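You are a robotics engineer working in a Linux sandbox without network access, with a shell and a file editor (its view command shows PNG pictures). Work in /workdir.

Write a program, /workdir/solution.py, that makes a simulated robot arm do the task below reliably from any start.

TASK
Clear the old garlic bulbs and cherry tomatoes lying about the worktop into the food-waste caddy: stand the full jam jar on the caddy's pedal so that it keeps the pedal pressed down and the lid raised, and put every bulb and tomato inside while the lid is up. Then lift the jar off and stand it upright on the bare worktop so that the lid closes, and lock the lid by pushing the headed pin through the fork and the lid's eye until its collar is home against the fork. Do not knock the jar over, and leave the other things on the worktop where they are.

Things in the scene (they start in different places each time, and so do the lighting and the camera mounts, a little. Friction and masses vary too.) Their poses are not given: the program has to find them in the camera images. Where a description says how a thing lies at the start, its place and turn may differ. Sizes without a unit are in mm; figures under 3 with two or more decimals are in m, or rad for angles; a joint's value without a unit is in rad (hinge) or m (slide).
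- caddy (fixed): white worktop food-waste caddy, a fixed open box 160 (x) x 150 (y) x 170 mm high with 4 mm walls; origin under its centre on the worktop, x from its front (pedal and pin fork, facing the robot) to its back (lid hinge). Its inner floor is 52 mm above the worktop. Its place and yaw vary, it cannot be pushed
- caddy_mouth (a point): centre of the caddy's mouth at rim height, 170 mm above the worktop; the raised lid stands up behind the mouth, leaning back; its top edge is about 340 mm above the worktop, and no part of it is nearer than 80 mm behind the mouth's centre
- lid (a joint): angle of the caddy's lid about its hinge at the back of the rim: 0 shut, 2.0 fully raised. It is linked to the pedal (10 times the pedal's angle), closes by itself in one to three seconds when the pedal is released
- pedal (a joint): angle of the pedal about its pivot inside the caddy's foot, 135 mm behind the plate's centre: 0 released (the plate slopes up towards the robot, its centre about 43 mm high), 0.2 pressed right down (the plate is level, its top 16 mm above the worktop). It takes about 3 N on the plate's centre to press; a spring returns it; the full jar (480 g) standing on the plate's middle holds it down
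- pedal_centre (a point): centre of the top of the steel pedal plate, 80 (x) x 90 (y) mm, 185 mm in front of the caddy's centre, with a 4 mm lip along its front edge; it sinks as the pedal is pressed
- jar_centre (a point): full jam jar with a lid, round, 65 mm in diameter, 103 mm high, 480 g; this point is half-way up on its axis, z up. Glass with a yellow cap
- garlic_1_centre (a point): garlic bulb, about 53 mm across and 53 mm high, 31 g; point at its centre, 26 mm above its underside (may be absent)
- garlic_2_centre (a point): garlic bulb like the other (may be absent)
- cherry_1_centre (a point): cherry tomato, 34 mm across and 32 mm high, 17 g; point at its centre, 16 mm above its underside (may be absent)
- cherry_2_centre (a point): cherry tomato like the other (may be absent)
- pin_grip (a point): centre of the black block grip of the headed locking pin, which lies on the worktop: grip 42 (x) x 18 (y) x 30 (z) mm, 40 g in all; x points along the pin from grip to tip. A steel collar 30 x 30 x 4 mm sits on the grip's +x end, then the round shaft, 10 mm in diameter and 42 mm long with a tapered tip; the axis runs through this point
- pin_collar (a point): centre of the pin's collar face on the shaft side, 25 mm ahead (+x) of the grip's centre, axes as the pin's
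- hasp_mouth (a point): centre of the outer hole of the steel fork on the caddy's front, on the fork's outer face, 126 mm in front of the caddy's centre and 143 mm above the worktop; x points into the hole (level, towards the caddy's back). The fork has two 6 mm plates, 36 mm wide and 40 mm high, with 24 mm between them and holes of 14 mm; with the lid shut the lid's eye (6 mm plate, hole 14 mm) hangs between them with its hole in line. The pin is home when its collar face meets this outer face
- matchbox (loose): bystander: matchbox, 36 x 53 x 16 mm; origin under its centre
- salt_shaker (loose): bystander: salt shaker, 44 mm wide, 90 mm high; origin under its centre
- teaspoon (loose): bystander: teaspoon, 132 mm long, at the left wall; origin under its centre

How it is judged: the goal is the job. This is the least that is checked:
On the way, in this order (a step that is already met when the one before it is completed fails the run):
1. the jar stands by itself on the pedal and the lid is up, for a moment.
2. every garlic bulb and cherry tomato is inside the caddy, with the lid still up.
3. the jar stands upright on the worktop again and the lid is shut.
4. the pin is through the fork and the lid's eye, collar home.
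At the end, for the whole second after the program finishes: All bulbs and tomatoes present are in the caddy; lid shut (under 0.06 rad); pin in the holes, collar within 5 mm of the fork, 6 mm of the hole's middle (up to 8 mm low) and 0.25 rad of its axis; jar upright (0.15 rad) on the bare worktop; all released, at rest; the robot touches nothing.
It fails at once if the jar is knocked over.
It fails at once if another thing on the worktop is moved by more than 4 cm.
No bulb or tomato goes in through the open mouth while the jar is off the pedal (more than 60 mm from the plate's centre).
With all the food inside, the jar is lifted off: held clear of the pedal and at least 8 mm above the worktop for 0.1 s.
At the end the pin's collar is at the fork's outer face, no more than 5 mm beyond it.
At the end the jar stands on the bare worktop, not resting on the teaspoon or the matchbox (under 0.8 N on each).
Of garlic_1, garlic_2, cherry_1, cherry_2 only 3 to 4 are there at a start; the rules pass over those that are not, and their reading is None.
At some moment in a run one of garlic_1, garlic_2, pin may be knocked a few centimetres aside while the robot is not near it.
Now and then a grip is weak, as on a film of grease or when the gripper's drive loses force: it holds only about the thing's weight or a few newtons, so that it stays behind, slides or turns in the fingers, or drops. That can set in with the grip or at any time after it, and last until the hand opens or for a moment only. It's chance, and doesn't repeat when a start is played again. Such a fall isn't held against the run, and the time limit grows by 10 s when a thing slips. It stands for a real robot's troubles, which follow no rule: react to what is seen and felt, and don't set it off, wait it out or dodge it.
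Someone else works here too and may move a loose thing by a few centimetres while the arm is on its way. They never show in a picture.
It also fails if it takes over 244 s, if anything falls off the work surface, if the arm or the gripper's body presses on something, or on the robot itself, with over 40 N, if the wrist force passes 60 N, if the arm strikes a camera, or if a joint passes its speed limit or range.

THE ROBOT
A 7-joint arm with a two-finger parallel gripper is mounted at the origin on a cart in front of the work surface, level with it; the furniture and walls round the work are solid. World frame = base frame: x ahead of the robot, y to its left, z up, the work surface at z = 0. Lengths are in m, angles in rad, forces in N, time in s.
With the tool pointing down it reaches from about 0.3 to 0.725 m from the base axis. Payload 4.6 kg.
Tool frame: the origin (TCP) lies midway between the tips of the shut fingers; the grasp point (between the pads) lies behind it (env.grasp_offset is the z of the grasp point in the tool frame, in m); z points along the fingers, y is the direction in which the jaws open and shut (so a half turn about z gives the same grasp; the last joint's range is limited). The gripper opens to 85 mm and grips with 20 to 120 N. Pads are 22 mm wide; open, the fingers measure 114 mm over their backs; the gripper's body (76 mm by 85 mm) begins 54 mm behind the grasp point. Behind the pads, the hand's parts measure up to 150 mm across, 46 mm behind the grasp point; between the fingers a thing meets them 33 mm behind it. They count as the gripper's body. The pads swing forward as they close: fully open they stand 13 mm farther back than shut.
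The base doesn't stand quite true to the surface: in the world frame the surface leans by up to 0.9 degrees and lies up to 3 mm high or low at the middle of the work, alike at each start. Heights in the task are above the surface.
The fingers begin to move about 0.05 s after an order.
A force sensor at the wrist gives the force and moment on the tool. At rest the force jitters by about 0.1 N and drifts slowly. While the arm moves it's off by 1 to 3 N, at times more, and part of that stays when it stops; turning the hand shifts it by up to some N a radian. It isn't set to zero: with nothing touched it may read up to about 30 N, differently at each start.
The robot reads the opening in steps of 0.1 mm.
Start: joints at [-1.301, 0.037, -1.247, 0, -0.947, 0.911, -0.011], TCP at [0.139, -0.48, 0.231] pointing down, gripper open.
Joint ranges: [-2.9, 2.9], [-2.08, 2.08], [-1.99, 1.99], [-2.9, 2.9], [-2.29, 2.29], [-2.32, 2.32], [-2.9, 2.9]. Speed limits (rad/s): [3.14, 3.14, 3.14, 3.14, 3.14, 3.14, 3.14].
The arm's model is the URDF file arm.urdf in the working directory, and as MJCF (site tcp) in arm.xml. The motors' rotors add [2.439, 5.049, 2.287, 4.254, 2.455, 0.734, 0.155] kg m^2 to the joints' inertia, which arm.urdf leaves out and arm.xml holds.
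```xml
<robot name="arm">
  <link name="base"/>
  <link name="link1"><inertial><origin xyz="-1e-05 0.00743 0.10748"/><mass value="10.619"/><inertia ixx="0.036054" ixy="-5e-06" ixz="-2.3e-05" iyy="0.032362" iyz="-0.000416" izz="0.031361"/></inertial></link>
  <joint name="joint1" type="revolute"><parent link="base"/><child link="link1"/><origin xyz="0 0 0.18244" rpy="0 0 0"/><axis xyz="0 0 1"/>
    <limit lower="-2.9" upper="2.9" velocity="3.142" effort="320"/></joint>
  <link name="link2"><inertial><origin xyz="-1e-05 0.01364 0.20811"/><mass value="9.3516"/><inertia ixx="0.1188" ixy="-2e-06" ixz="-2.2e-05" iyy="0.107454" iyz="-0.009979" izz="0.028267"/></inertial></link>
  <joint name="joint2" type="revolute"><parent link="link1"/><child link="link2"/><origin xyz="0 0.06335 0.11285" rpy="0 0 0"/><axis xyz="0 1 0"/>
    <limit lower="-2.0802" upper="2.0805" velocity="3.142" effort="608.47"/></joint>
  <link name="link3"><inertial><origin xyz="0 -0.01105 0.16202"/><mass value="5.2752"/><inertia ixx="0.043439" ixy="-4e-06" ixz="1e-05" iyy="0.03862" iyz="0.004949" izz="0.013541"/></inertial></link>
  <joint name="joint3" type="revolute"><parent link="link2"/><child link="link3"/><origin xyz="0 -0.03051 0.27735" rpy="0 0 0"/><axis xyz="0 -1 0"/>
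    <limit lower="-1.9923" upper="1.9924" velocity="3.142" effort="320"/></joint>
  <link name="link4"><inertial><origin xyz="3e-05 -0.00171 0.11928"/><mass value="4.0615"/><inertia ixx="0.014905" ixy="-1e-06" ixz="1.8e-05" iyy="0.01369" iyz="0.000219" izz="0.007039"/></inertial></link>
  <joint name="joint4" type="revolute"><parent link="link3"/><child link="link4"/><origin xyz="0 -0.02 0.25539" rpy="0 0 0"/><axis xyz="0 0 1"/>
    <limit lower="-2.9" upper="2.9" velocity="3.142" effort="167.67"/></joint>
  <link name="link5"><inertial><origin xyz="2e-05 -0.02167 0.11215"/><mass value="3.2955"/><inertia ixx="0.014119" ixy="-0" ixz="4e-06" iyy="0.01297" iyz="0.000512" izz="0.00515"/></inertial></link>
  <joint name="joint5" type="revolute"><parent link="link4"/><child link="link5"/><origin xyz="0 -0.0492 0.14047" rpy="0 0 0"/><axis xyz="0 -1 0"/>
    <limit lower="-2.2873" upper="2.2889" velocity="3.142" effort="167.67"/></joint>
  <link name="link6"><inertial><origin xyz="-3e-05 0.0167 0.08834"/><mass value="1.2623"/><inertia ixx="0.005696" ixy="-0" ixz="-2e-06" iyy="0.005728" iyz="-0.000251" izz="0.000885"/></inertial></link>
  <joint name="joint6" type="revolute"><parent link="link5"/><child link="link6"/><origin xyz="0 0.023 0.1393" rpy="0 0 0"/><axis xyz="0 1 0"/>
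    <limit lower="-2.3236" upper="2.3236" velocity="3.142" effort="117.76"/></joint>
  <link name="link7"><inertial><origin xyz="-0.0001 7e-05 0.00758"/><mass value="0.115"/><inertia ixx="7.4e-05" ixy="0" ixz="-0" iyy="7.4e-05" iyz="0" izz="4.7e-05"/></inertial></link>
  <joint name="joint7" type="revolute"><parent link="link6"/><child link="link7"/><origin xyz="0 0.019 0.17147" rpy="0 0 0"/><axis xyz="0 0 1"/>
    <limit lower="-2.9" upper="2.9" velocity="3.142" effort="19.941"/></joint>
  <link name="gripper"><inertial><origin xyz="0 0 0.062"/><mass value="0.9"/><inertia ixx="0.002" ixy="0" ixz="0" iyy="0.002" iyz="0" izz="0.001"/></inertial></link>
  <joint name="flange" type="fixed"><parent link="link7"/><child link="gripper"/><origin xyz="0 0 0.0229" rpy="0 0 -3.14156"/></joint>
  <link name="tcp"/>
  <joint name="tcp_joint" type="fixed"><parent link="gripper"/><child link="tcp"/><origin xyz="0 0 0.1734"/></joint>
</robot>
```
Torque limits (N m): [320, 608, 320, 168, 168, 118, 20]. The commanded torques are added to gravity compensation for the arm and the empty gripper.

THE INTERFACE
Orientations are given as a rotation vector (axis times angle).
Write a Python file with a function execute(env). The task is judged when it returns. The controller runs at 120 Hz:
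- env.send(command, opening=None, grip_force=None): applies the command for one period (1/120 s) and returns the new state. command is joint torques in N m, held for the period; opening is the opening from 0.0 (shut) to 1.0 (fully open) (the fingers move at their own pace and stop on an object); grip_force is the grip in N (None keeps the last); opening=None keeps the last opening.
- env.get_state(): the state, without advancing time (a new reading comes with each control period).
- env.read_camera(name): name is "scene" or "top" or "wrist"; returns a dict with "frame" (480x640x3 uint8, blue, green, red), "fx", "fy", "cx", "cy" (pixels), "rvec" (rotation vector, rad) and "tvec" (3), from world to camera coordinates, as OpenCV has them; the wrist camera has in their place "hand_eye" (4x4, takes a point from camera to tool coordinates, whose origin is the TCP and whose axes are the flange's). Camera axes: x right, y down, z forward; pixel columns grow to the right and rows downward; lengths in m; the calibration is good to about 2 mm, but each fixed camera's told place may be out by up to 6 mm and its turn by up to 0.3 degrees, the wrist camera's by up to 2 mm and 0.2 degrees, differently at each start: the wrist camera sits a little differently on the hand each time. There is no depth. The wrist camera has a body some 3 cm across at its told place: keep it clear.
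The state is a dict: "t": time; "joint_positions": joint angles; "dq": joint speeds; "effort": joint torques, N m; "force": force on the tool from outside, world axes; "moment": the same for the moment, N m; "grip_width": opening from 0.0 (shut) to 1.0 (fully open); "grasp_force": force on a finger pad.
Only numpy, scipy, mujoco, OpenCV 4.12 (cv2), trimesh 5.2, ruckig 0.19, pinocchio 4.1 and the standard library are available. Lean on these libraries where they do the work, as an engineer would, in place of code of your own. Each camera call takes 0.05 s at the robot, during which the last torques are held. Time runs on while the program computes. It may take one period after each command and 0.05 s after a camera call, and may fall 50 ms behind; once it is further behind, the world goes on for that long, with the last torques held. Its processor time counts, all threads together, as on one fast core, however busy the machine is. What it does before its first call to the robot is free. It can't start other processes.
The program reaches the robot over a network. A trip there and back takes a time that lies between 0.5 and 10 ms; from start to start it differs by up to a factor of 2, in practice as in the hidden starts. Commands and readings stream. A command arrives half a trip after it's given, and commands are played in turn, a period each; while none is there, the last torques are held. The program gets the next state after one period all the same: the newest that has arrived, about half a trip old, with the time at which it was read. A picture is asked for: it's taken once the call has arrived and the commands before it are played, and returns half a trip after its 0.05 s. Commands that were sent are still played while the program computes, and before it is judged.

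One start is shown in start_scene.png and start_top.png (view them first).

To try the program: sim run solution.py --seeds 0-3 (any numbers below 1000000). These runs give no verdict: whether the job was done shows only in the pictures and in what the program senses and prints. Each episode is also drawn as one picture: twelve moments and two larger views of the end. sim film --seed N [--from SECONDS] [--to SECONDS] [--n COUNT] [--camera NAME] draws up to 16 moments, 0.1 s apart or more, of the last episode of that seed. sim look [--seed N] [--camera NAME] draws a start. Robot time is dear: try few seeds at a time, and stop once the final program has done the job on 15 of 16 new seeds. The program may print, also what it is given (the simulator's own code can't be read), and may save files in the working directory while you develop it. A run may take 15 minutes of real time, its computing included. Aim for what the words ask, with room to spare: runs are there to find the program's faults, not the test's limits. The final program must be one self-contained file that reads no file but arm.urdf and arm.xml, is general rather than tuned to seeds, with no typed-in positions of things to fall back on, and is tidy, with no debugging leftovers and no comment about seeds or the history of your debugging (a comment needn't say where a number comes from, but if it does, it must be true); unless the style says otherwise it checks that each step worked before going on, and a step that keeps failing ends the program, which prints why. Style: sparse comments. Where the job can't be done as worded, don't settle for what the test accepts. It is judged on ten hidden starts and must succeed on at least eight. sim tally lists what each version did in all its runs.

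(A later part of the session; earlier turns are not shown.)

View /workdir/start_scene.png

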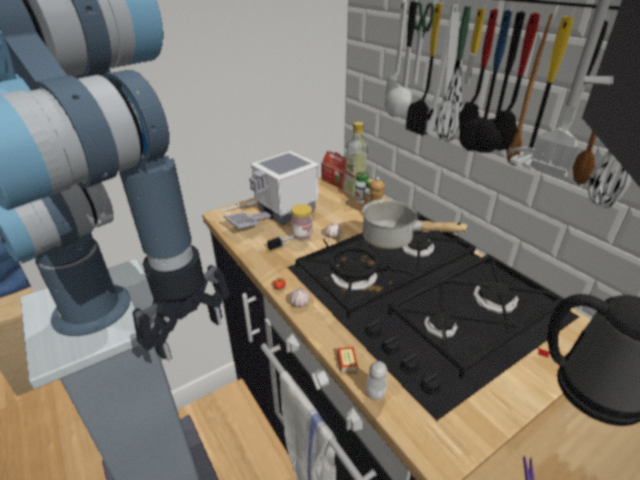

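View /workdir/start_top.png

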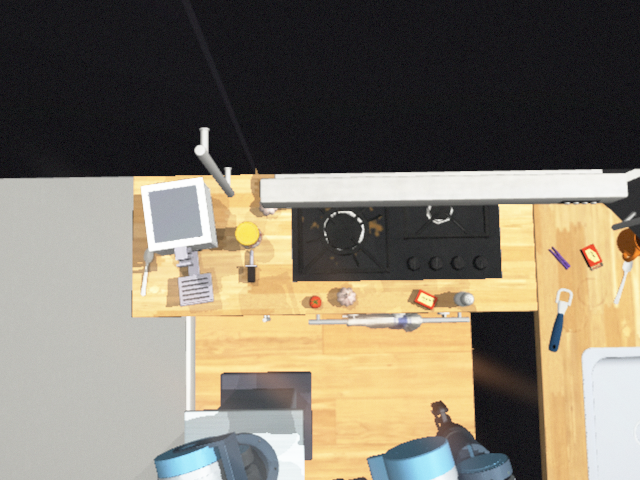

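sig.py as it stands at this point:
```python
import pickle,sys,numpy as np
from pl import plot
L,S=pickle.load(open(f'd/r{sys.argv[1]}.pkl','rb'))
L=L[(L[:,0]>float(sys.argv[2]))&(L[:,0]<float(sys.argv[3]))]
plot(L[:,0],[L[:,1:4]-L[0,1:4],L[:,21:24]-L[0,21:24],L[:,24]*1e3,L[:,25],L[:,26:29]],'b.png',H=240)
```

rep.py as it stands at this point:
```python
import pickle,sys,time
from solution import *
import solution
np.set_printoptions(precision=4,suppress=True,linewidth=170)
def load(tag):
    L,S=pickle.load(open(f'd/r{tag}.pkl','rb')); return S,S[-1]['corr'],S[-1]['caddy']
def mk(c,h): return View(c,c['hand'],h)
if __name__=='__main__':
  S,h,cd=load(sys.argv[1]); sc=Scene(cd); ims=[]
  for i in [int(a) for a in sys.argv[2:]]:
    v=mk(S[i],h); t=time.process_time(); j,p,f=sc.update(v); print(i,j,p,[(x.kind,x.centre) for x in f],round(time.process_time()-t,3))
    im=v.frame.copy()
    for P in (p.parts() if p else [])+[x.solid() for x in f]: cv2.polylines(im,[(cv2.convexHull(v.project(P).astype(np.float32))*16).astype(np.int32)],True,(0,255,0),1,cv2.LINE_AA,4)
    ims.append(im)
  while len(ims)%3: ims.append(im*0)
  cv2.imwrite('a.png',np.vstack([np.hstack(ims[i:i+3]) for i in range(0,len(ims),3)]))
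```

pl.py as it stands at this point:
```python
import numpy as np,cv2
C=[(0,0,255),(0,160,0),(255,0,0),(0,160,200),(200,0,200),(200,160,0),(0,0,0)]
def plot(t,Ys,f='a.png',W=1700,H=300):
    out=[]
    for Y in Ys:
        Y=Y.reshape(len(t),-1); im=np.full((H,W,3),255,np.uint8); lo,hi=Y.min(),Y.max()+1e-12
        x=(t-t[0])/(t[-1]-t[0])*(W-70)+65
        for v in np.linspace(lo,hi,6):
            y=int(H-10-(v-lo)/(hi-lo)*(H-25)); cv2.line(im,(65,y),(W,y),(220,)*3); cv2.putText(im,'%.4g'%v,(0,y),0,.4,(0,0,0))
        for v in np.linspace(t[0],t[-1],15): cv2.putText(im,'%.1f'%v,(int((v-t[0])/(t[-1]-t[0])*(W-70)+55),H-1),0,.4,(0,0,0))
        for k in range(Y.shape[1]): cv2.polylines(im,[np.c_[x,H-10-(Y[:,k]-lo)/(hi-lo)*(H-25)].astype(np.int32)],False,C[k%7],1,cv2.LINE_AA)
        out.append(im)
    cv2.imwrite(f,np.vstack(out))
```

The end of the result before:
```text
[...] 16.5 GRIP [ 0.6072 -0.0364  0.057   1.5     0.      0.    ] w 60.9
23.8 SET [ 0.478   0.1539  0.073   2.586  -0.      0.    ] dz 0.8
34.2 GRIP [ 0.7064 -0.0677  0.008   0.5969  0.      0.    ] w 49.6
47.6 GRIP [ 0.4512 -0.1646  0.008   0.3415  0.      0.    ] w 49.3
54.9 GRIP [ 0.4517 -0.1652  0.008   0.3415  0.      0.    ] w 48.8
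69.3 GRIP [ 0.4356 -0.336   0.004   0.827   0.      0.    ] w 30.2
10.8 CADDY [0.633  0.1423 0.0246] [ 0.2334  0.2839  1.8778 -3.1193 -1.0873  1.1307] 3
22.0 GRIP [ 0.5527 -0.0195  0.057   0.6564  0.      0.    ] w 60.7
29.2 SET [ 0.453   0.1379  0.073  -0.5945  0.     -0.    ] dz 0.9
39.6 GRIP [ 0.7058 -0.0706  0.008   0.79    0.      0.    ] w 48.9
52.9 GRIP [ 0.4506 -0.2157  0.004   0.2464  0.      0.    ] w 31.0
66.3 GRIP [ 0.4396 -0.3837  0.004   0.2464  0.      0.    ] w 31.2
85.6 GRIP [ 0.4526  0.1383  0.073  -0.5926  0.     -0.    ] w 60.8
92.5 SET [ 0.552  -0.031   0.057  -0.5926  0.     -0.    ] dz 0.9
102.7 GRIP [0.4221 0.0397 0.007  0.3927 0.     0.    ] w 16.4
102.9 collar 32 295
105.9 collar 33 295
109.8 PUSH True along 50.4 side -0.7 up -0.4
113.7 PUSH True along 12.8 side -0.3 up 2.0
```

```bash
cd /workdir; grep -A8 "^8[0-9]\." d/r17234.txt | head -20; sed -n 10,16p d/r17348.txt; python - <<'E'
import pickle,cv2,numpy as np
g=lambda t:pickle.load(open(f'd/r{t}.pkl','rb'))[1]
A,B,C=g(17234),g(17348),g(16068)
near=lambda S,t:min(S,key=lambda c:abs(c['t']-t))['frame']
im=[near(A,81),near(A,85),near(B,13.8),near(B,22.3),near(B,23.5),B[32]['frame'],B[33]['frame'],B[34]['frame'],near(A,17)]
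cv2.imwrite('a.png',np.vstack([np.hstack(im[i:i+3]) for i in range(0,len(im),3)]))
E
python sig.py 16068 19 28; cp b.png c.png;  python sig.py 17348 101 116
```

View /workdir/a.png

View /workdir/b.png

View /workdir/c.png

View /workdir/pics/film_11_3.png

```text
80.0 pic 23 jar None pin (array([ 0.4804, -0.0384,  0.064 ]), False) []
82.0 pic 24 jar None pin None [('g', [0.436, -0.596])]
84.9 pic 25 jar None pin None []
89.3 pic 26 jar None pin (array([ 0.48  , -0.039 ,  0.0697]), False) []
91.0 pic 27 jar None pin (array([ 0.4804, -0.0384,  0.0635]), False) []
93.0 pic 28 jar None pin None [('g', [0.436, -0.596])]
95.9 pic 29 jar None pin None []
100.2 pic 30 jar None pin (array([ 0.48  , -0.0391,  0.0709]), False) []
101.9 pic 31 jar None pin (array([ 0.4804, -0.0384,  0.0612]), False) []
103.9 pic 32 jar None pin None [('g', [0.436, -0.596])]
106.8 pic 33 jar None pin None []
111.2 pic 34 jar None pin (array([ 0.48  , -0.039 ,  0.0697]), False) []
10.8 CADDY [0.633  0.1423 0.0246] [ 0.2334  0.2839  1.8778 -3.1193 -1.0873  1.1307] 3
13.8 pic 6 jar None pin None [('g', [0.703, -0.07])]
16.8 pic 7 jar [ 0.5523 -0.0198 -0.0003] pin (array([ 0.4442, -0.0362, -0.3229]), False) [('t', [0.45, -0.215])]
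19.4 pic 8 jar [ 0.5527 -0.0195 -0.0015] pin None [('g', [0.703, -0.07])]
22.0 GRIP [ 0.5527 -0.0195  0.057   0.6564  0.      0.    ] w 60.7
29.2 SET [ 0.453   0.1379  0.073  -0.5945  0.     -0.    ] dz 0.9
30.3 pic 11 jar [0.4526 0.1383 0.0135] pin (array([0.4223, 0.0396, 0.3997]), False) []
```

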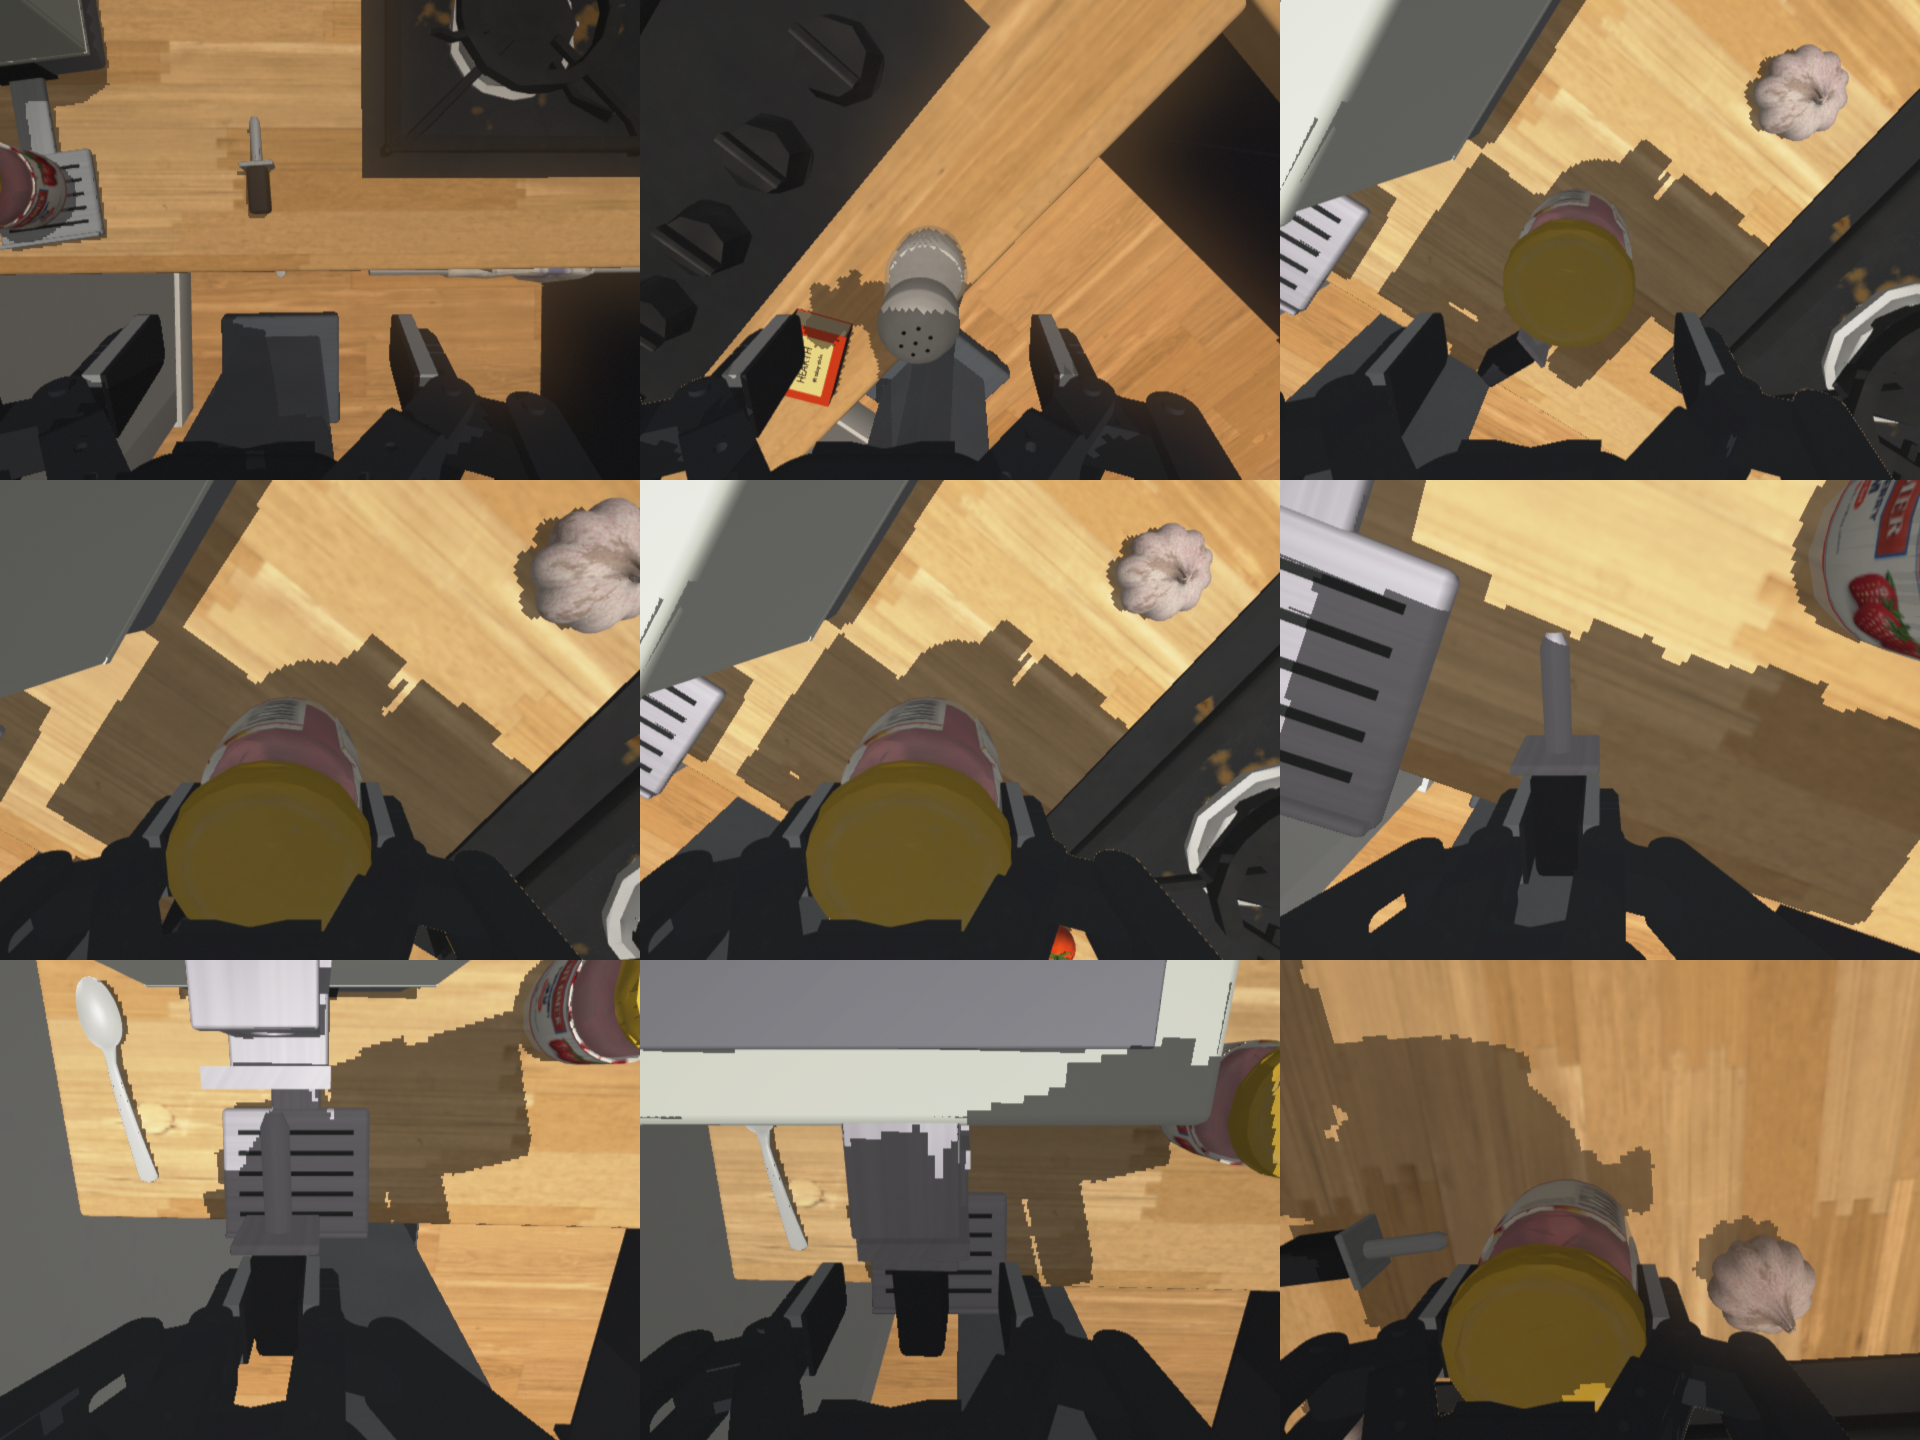

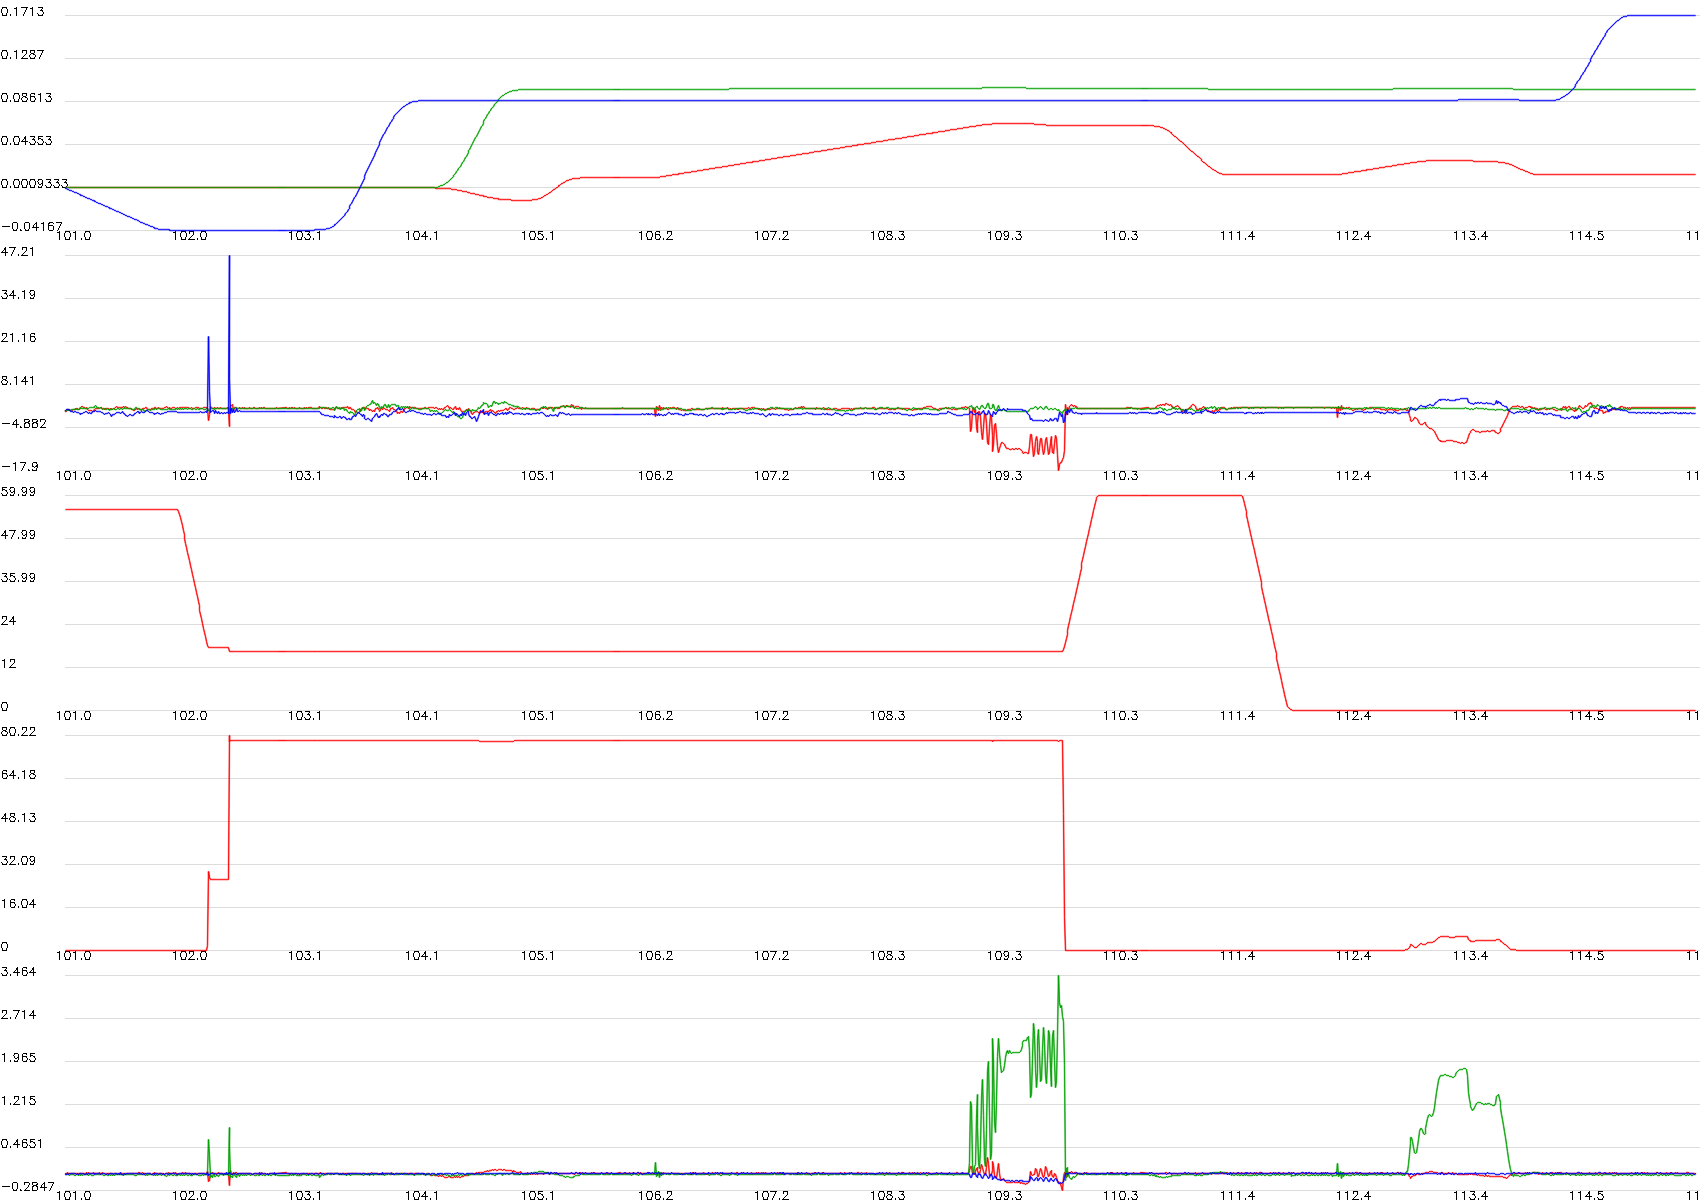

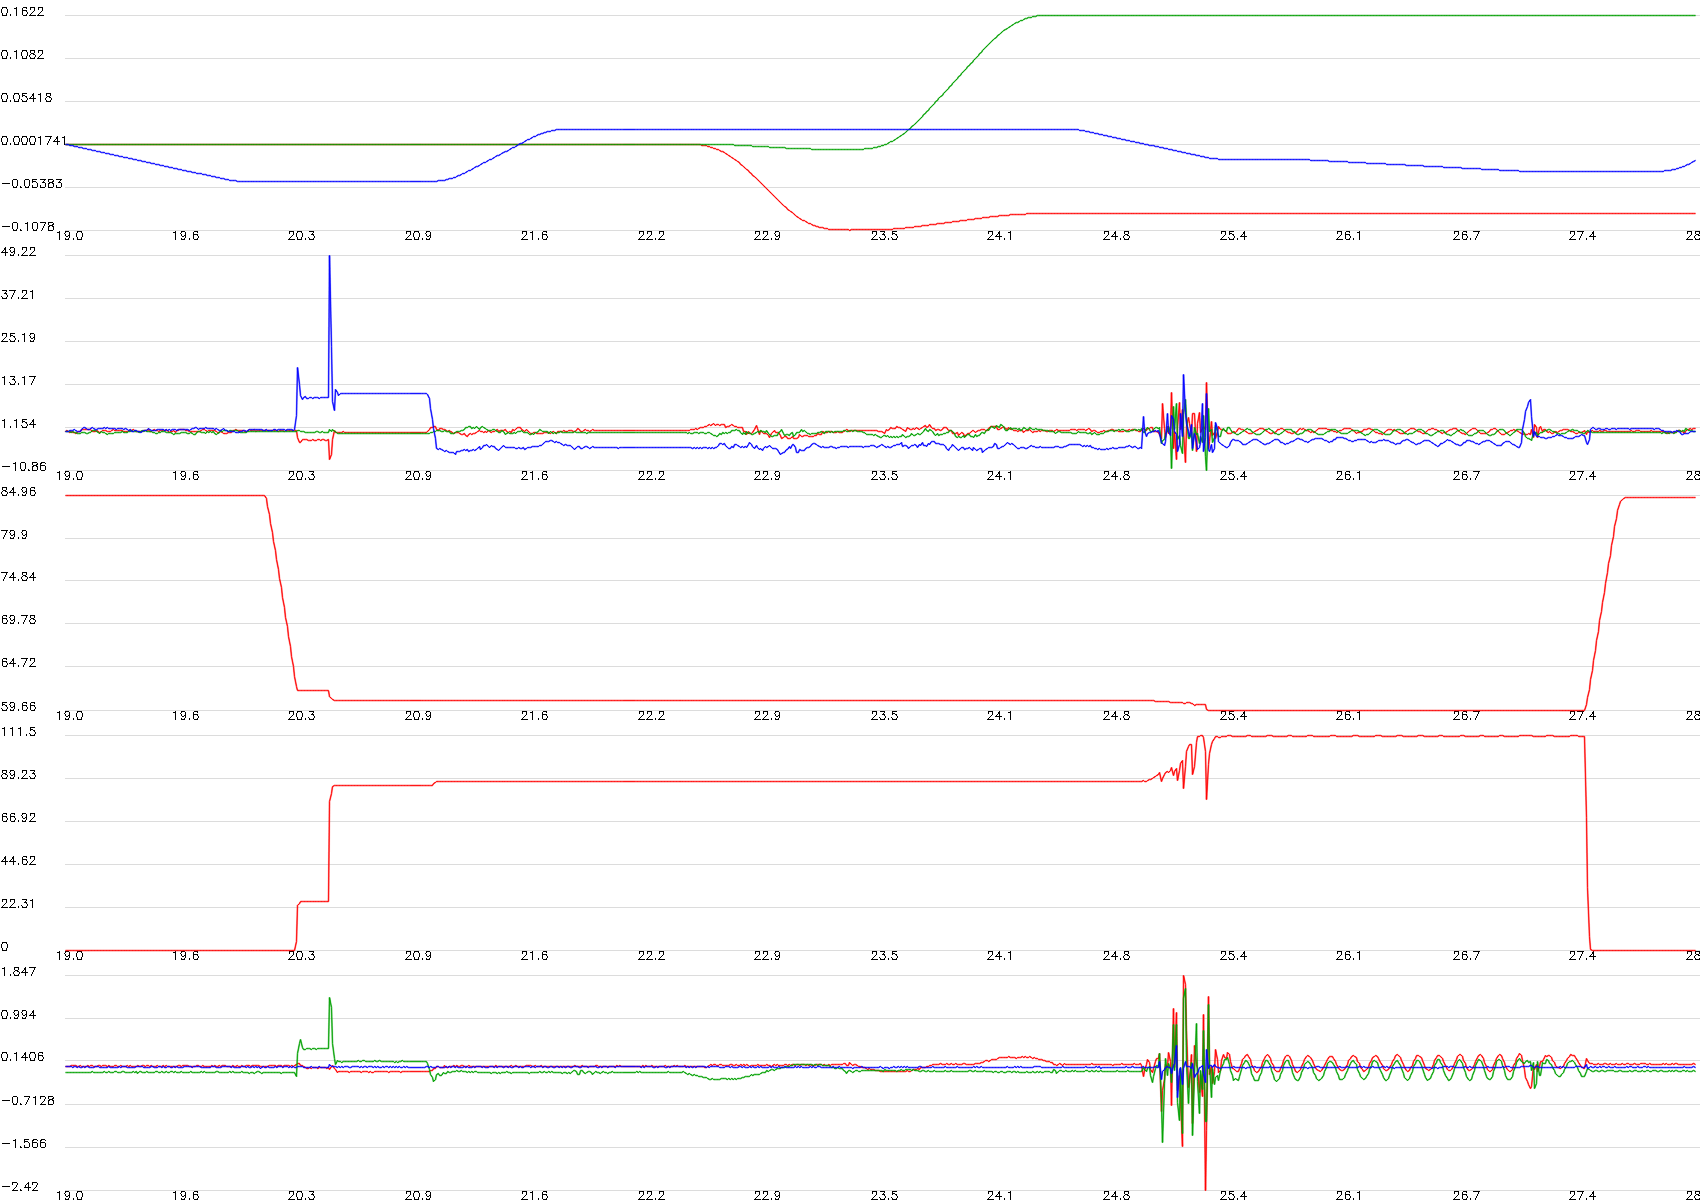

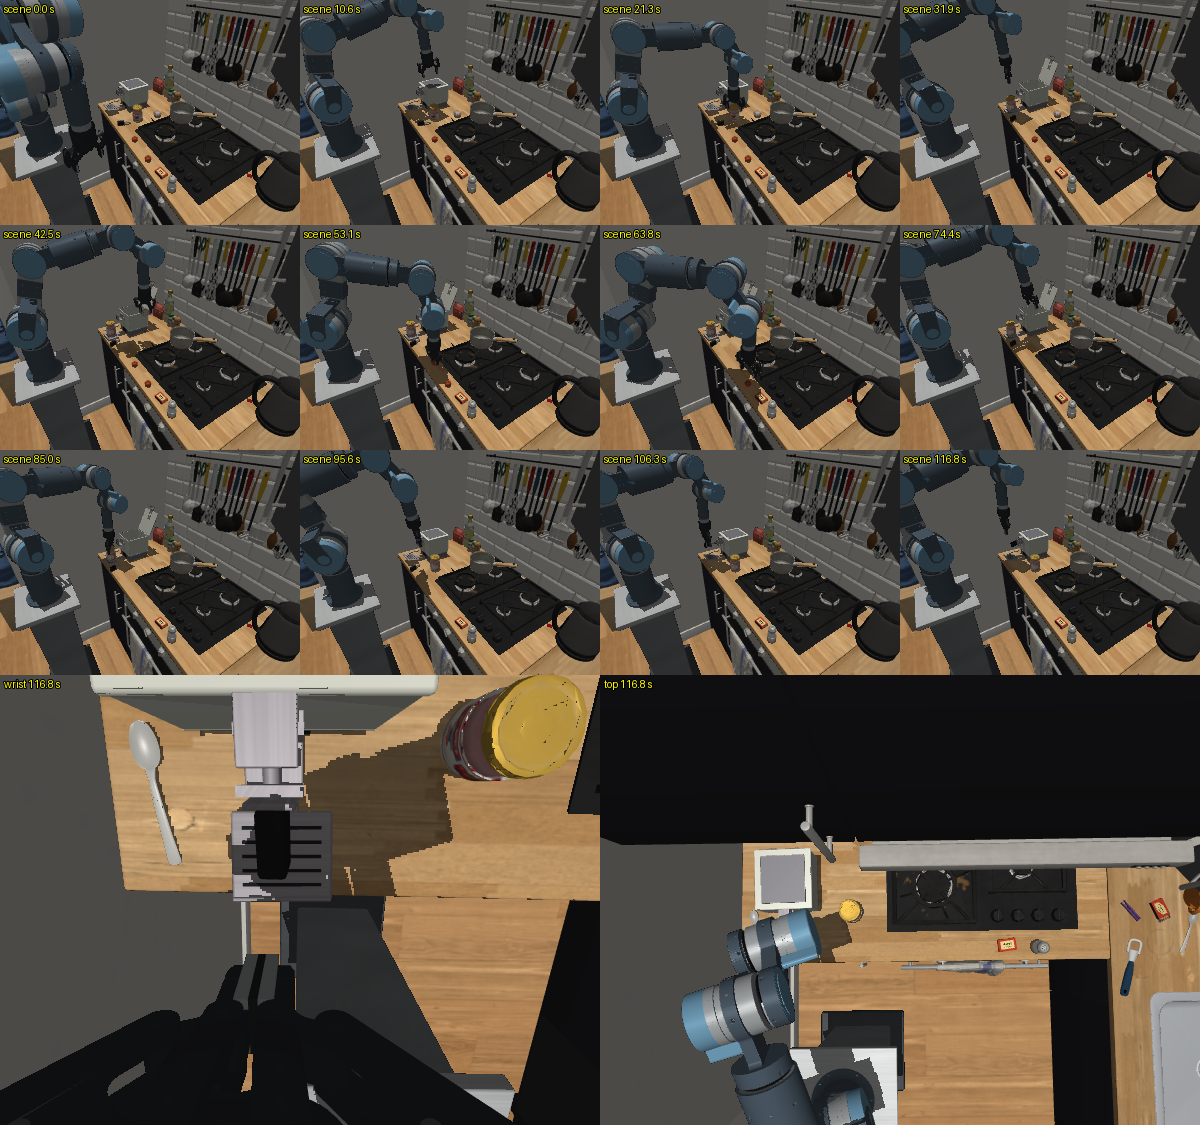

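```bash
cd /workdir; cat > st.py <<'E'
from rep import *
import glob
for f in sorted(glob.glob('d/r*.pkl')):
    tag=f[3:-4]; S,h,cd=load(tag); sc=Scene(cd); out=[]
    for i,c in enumerate(S):
        v=mk(c,h); solids=[placed(cd,box((-.23,.16),(-.08,.08),(0,.18)))]
        for x in find_food(v,(v.open>0)&~v.covered(solids)):
            if x.kind!='garlic' or (c['hand'][0][2]<.03): continue
            m=v.covered([x.centre+rings((.02,0))],0); a,b=v.redness[m],v.yellowness[m]; L=np.log(v.light+4); hp=(L-cv2.GaussianBlur(L,(0,0),2))[m]
            out.append('%d(%.2f,%.2f) a%.3f b%.3f p%.3f L%d t%.3f'%(i,*x.centre[:2],np.median(a),np.median(b),np.median(a-.7*b),np.median(v.light[m]),np.median(abs(hp))))
    print(tag); print('\n'.join(' | '.join(out[k:k+3]) for k in range(0,min(len(out),24),3)))
E
python st.py; python - <<'E'
import pickle,numpy as np
from pl import plot
Y=[]
for t,a in ((17348,25.2),(17234,19.8),(16919,19.6),(16068,23.7)):
    L,S=pickle.load(open(f'd/r{t}.pkl','rb')); k=np.searchsorted(L[:,0],a); L=L[k:k+480]; Y.append(np.c_[L[:,21:24]-L[0,21:24],(L[:,3]-.073)*200])
plot(np.arange(480)/120,Y,'b.png',H=240)
E
```

View /workdir/b.png

```text
16068
0(0.45,-0.17) a0.110 b0.056 p0.071 L158 t0.021 | 0(0.45,-0.38) a0.117 b0.053 p0.075 L191 t0.016 | 1(0.45,-0.17) a0.128 b0.052 p0.089 L170 t0.017
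7(0.45,-0.17) a0.116 b0.051 p0.081 L172 t0.011 | 9(0.45,-0.17) a0.113 b0.051 p0.078 L191 t0.010 | 15(0.45,-0.17) a0.107 b0.048 p0.072 L115 t0.009
16(0.45,-0.17) a0.106 b0.049 p0.072 L115 t0.010 | 17(0.45,-0.17) a0.108 b0.050 p0.072 L115 t0.011 | 20(0.45,-0.38) a0.110 b0.054 p0.071 L112 t0.011
23(0.45,-0.38) a0.122 b0.052 p0.082 L120 t0.014 | 24(0.45,-0.38) a0.122 b0.052 p0.083 L120 t0.014 | 25(0.45,-0.38) a0.123 b0.052 p0.083 L120 t0.014
26(0.45,-0.38) a0.122 b0.051 p0.082 L120 t0.014 | 27(0.45,-0.38) a0.123 b0.051 p0.082 L122 t0.015 | 28(0.45,-0.38) a0.122 b0.050 p0.082 L115 t0.014
16919
0(0.45,-0.37) a0.118 b0.057 p0.076 L208 t0.015 | 2(0.70,-0.07) a0.125 b0.054 p0.083 L205 t0.014 | 3(0.70,-0.07) a0.125 b0.057 p0.083 L145 t0.014
6(0.70,-0.07) a0.124 b0.055 p0.084 L173 t0.010 | 7(0.70,-0.07) a0.123 b0.052 p0.086 L158 t0.009 | 8(0.70,-0.07) a0.124 b0.055 p0.084 L174 t0.010
8(0.61,-0.05) a0.292 b0.016 p0.273 L91 t0.016 | 10(0.70,-0.07) a0.126 b0.055 p0.085 L140 t0.014 | 11(0.70,-0.07) a0.119 b0.063 p0.072 L114 t0.010
12(0.70,-0.07) a0.124 b0.063 p0.076 L110 t0.011 | 23(0.46,-0.37) a0.123 b0.061 p0.077 L137 t0.011 | 24(0.46,-0.37) a0.126 b0.061 p0.078 L139 t0.011
25(0.46,-0.37) a0.125 b0.061 p0.078 L139 t0.011 | 26(0.46,-0.37) a0.126 b0.060 p0.079 L140 t0.011 | 27(0.46,-0.37) a0.126 b0.061 p0.079 L140 t0.011
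28(0.46,-0.37) a0.126 b0.060 p0.079 L140 t0.011 | 29(0.46,-0.37) a0.123 b0.060 p0.077 L140 t0.011
17234
0(0.45,-0.17) a0.161 b0.094 p0.093 L200 t0.015 | 1(0.45,-0.16) a0.162 b0.110 p0.084 L153 t0.014 | 1(0.60,-0.04) a0.284 b0.182 p0.143 L84 t0.017
2(0.70,-0.07) a0.172 b0.115 p0.087 L181 t0.014 | 3(0.70,-0.07) a0.176 b0.117 p0.091 L127 t0.014 | 6(0.70,-0.07) a0.172 b0.106 p0.094 L166 t0.010
8(0.70,-0.07) a0.172 b0.105 p0.094 L162 t0.010 | 8(0.62,-0.05) a0.325 b0.068 p0.277 L91 t0.014 | 10(0.70,-0.07) a0.176 b0.114 p0.093 L127 t0.014
11(0.71,-0.07) a0.148 b0.093 p0.082 L114 t0.012 | 14(0.45,-0.16) a0.146 b0.098 p0.076 L129 t0.013 | 15(0.45,-0.17) a0.146 b0.098 p0.077 L129 t0.013
24(0.44,-0.60) a0.078 b0.093 p0.013 L136 t0.011 | 28(0.44,-0.60) a0.077 b0.093 p0.013 L137 t0.011 | 32(0.44,-0.60) a0.077 b0.093 p0.013 L137 t0.011
36(0.44,-0.60) a0.078 b0.093 p0.013 L137 t0.011 | 40(0.44,-0.60) a0.077 b0.093 p0.013 L137 t0.011 | 44(0.44,-0.60) a0.078 b0.093 p0.013 L137 t0.011
17348
2(0.70,-0.07) a0.106 b0.063 p0.060 L207 t0.015 | 3(0.70,-0.07) a0.115 b0.064 p0.067 L125 t0.019 | 6(0.70,-0.07) a0.116 b0.064 p0.068 L191 t0.013
8(0.70,-0.07) a0.116 b0.064 p0.067 L191 t0.013 | 10(0.70,-0.07) a0.115 b0.064 p0.067 L197 t0.012 | 10(0.55,-0.04) a0.320 b-0.013 p0.323 L95 t0.006
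12(0.70,-0.07) a0.113 b0.065 p0.065 L129 t0.019 | 13(0.71,-0.07) a0.111 b0.052 p0.073 L102 t0.009 | 14(0.71,-0.07) a0.112 b0.053 p0.073 L99 t0.009
31(0.55,-0.02) a0.278 b0.000 p0.275 L102 t0.010
```

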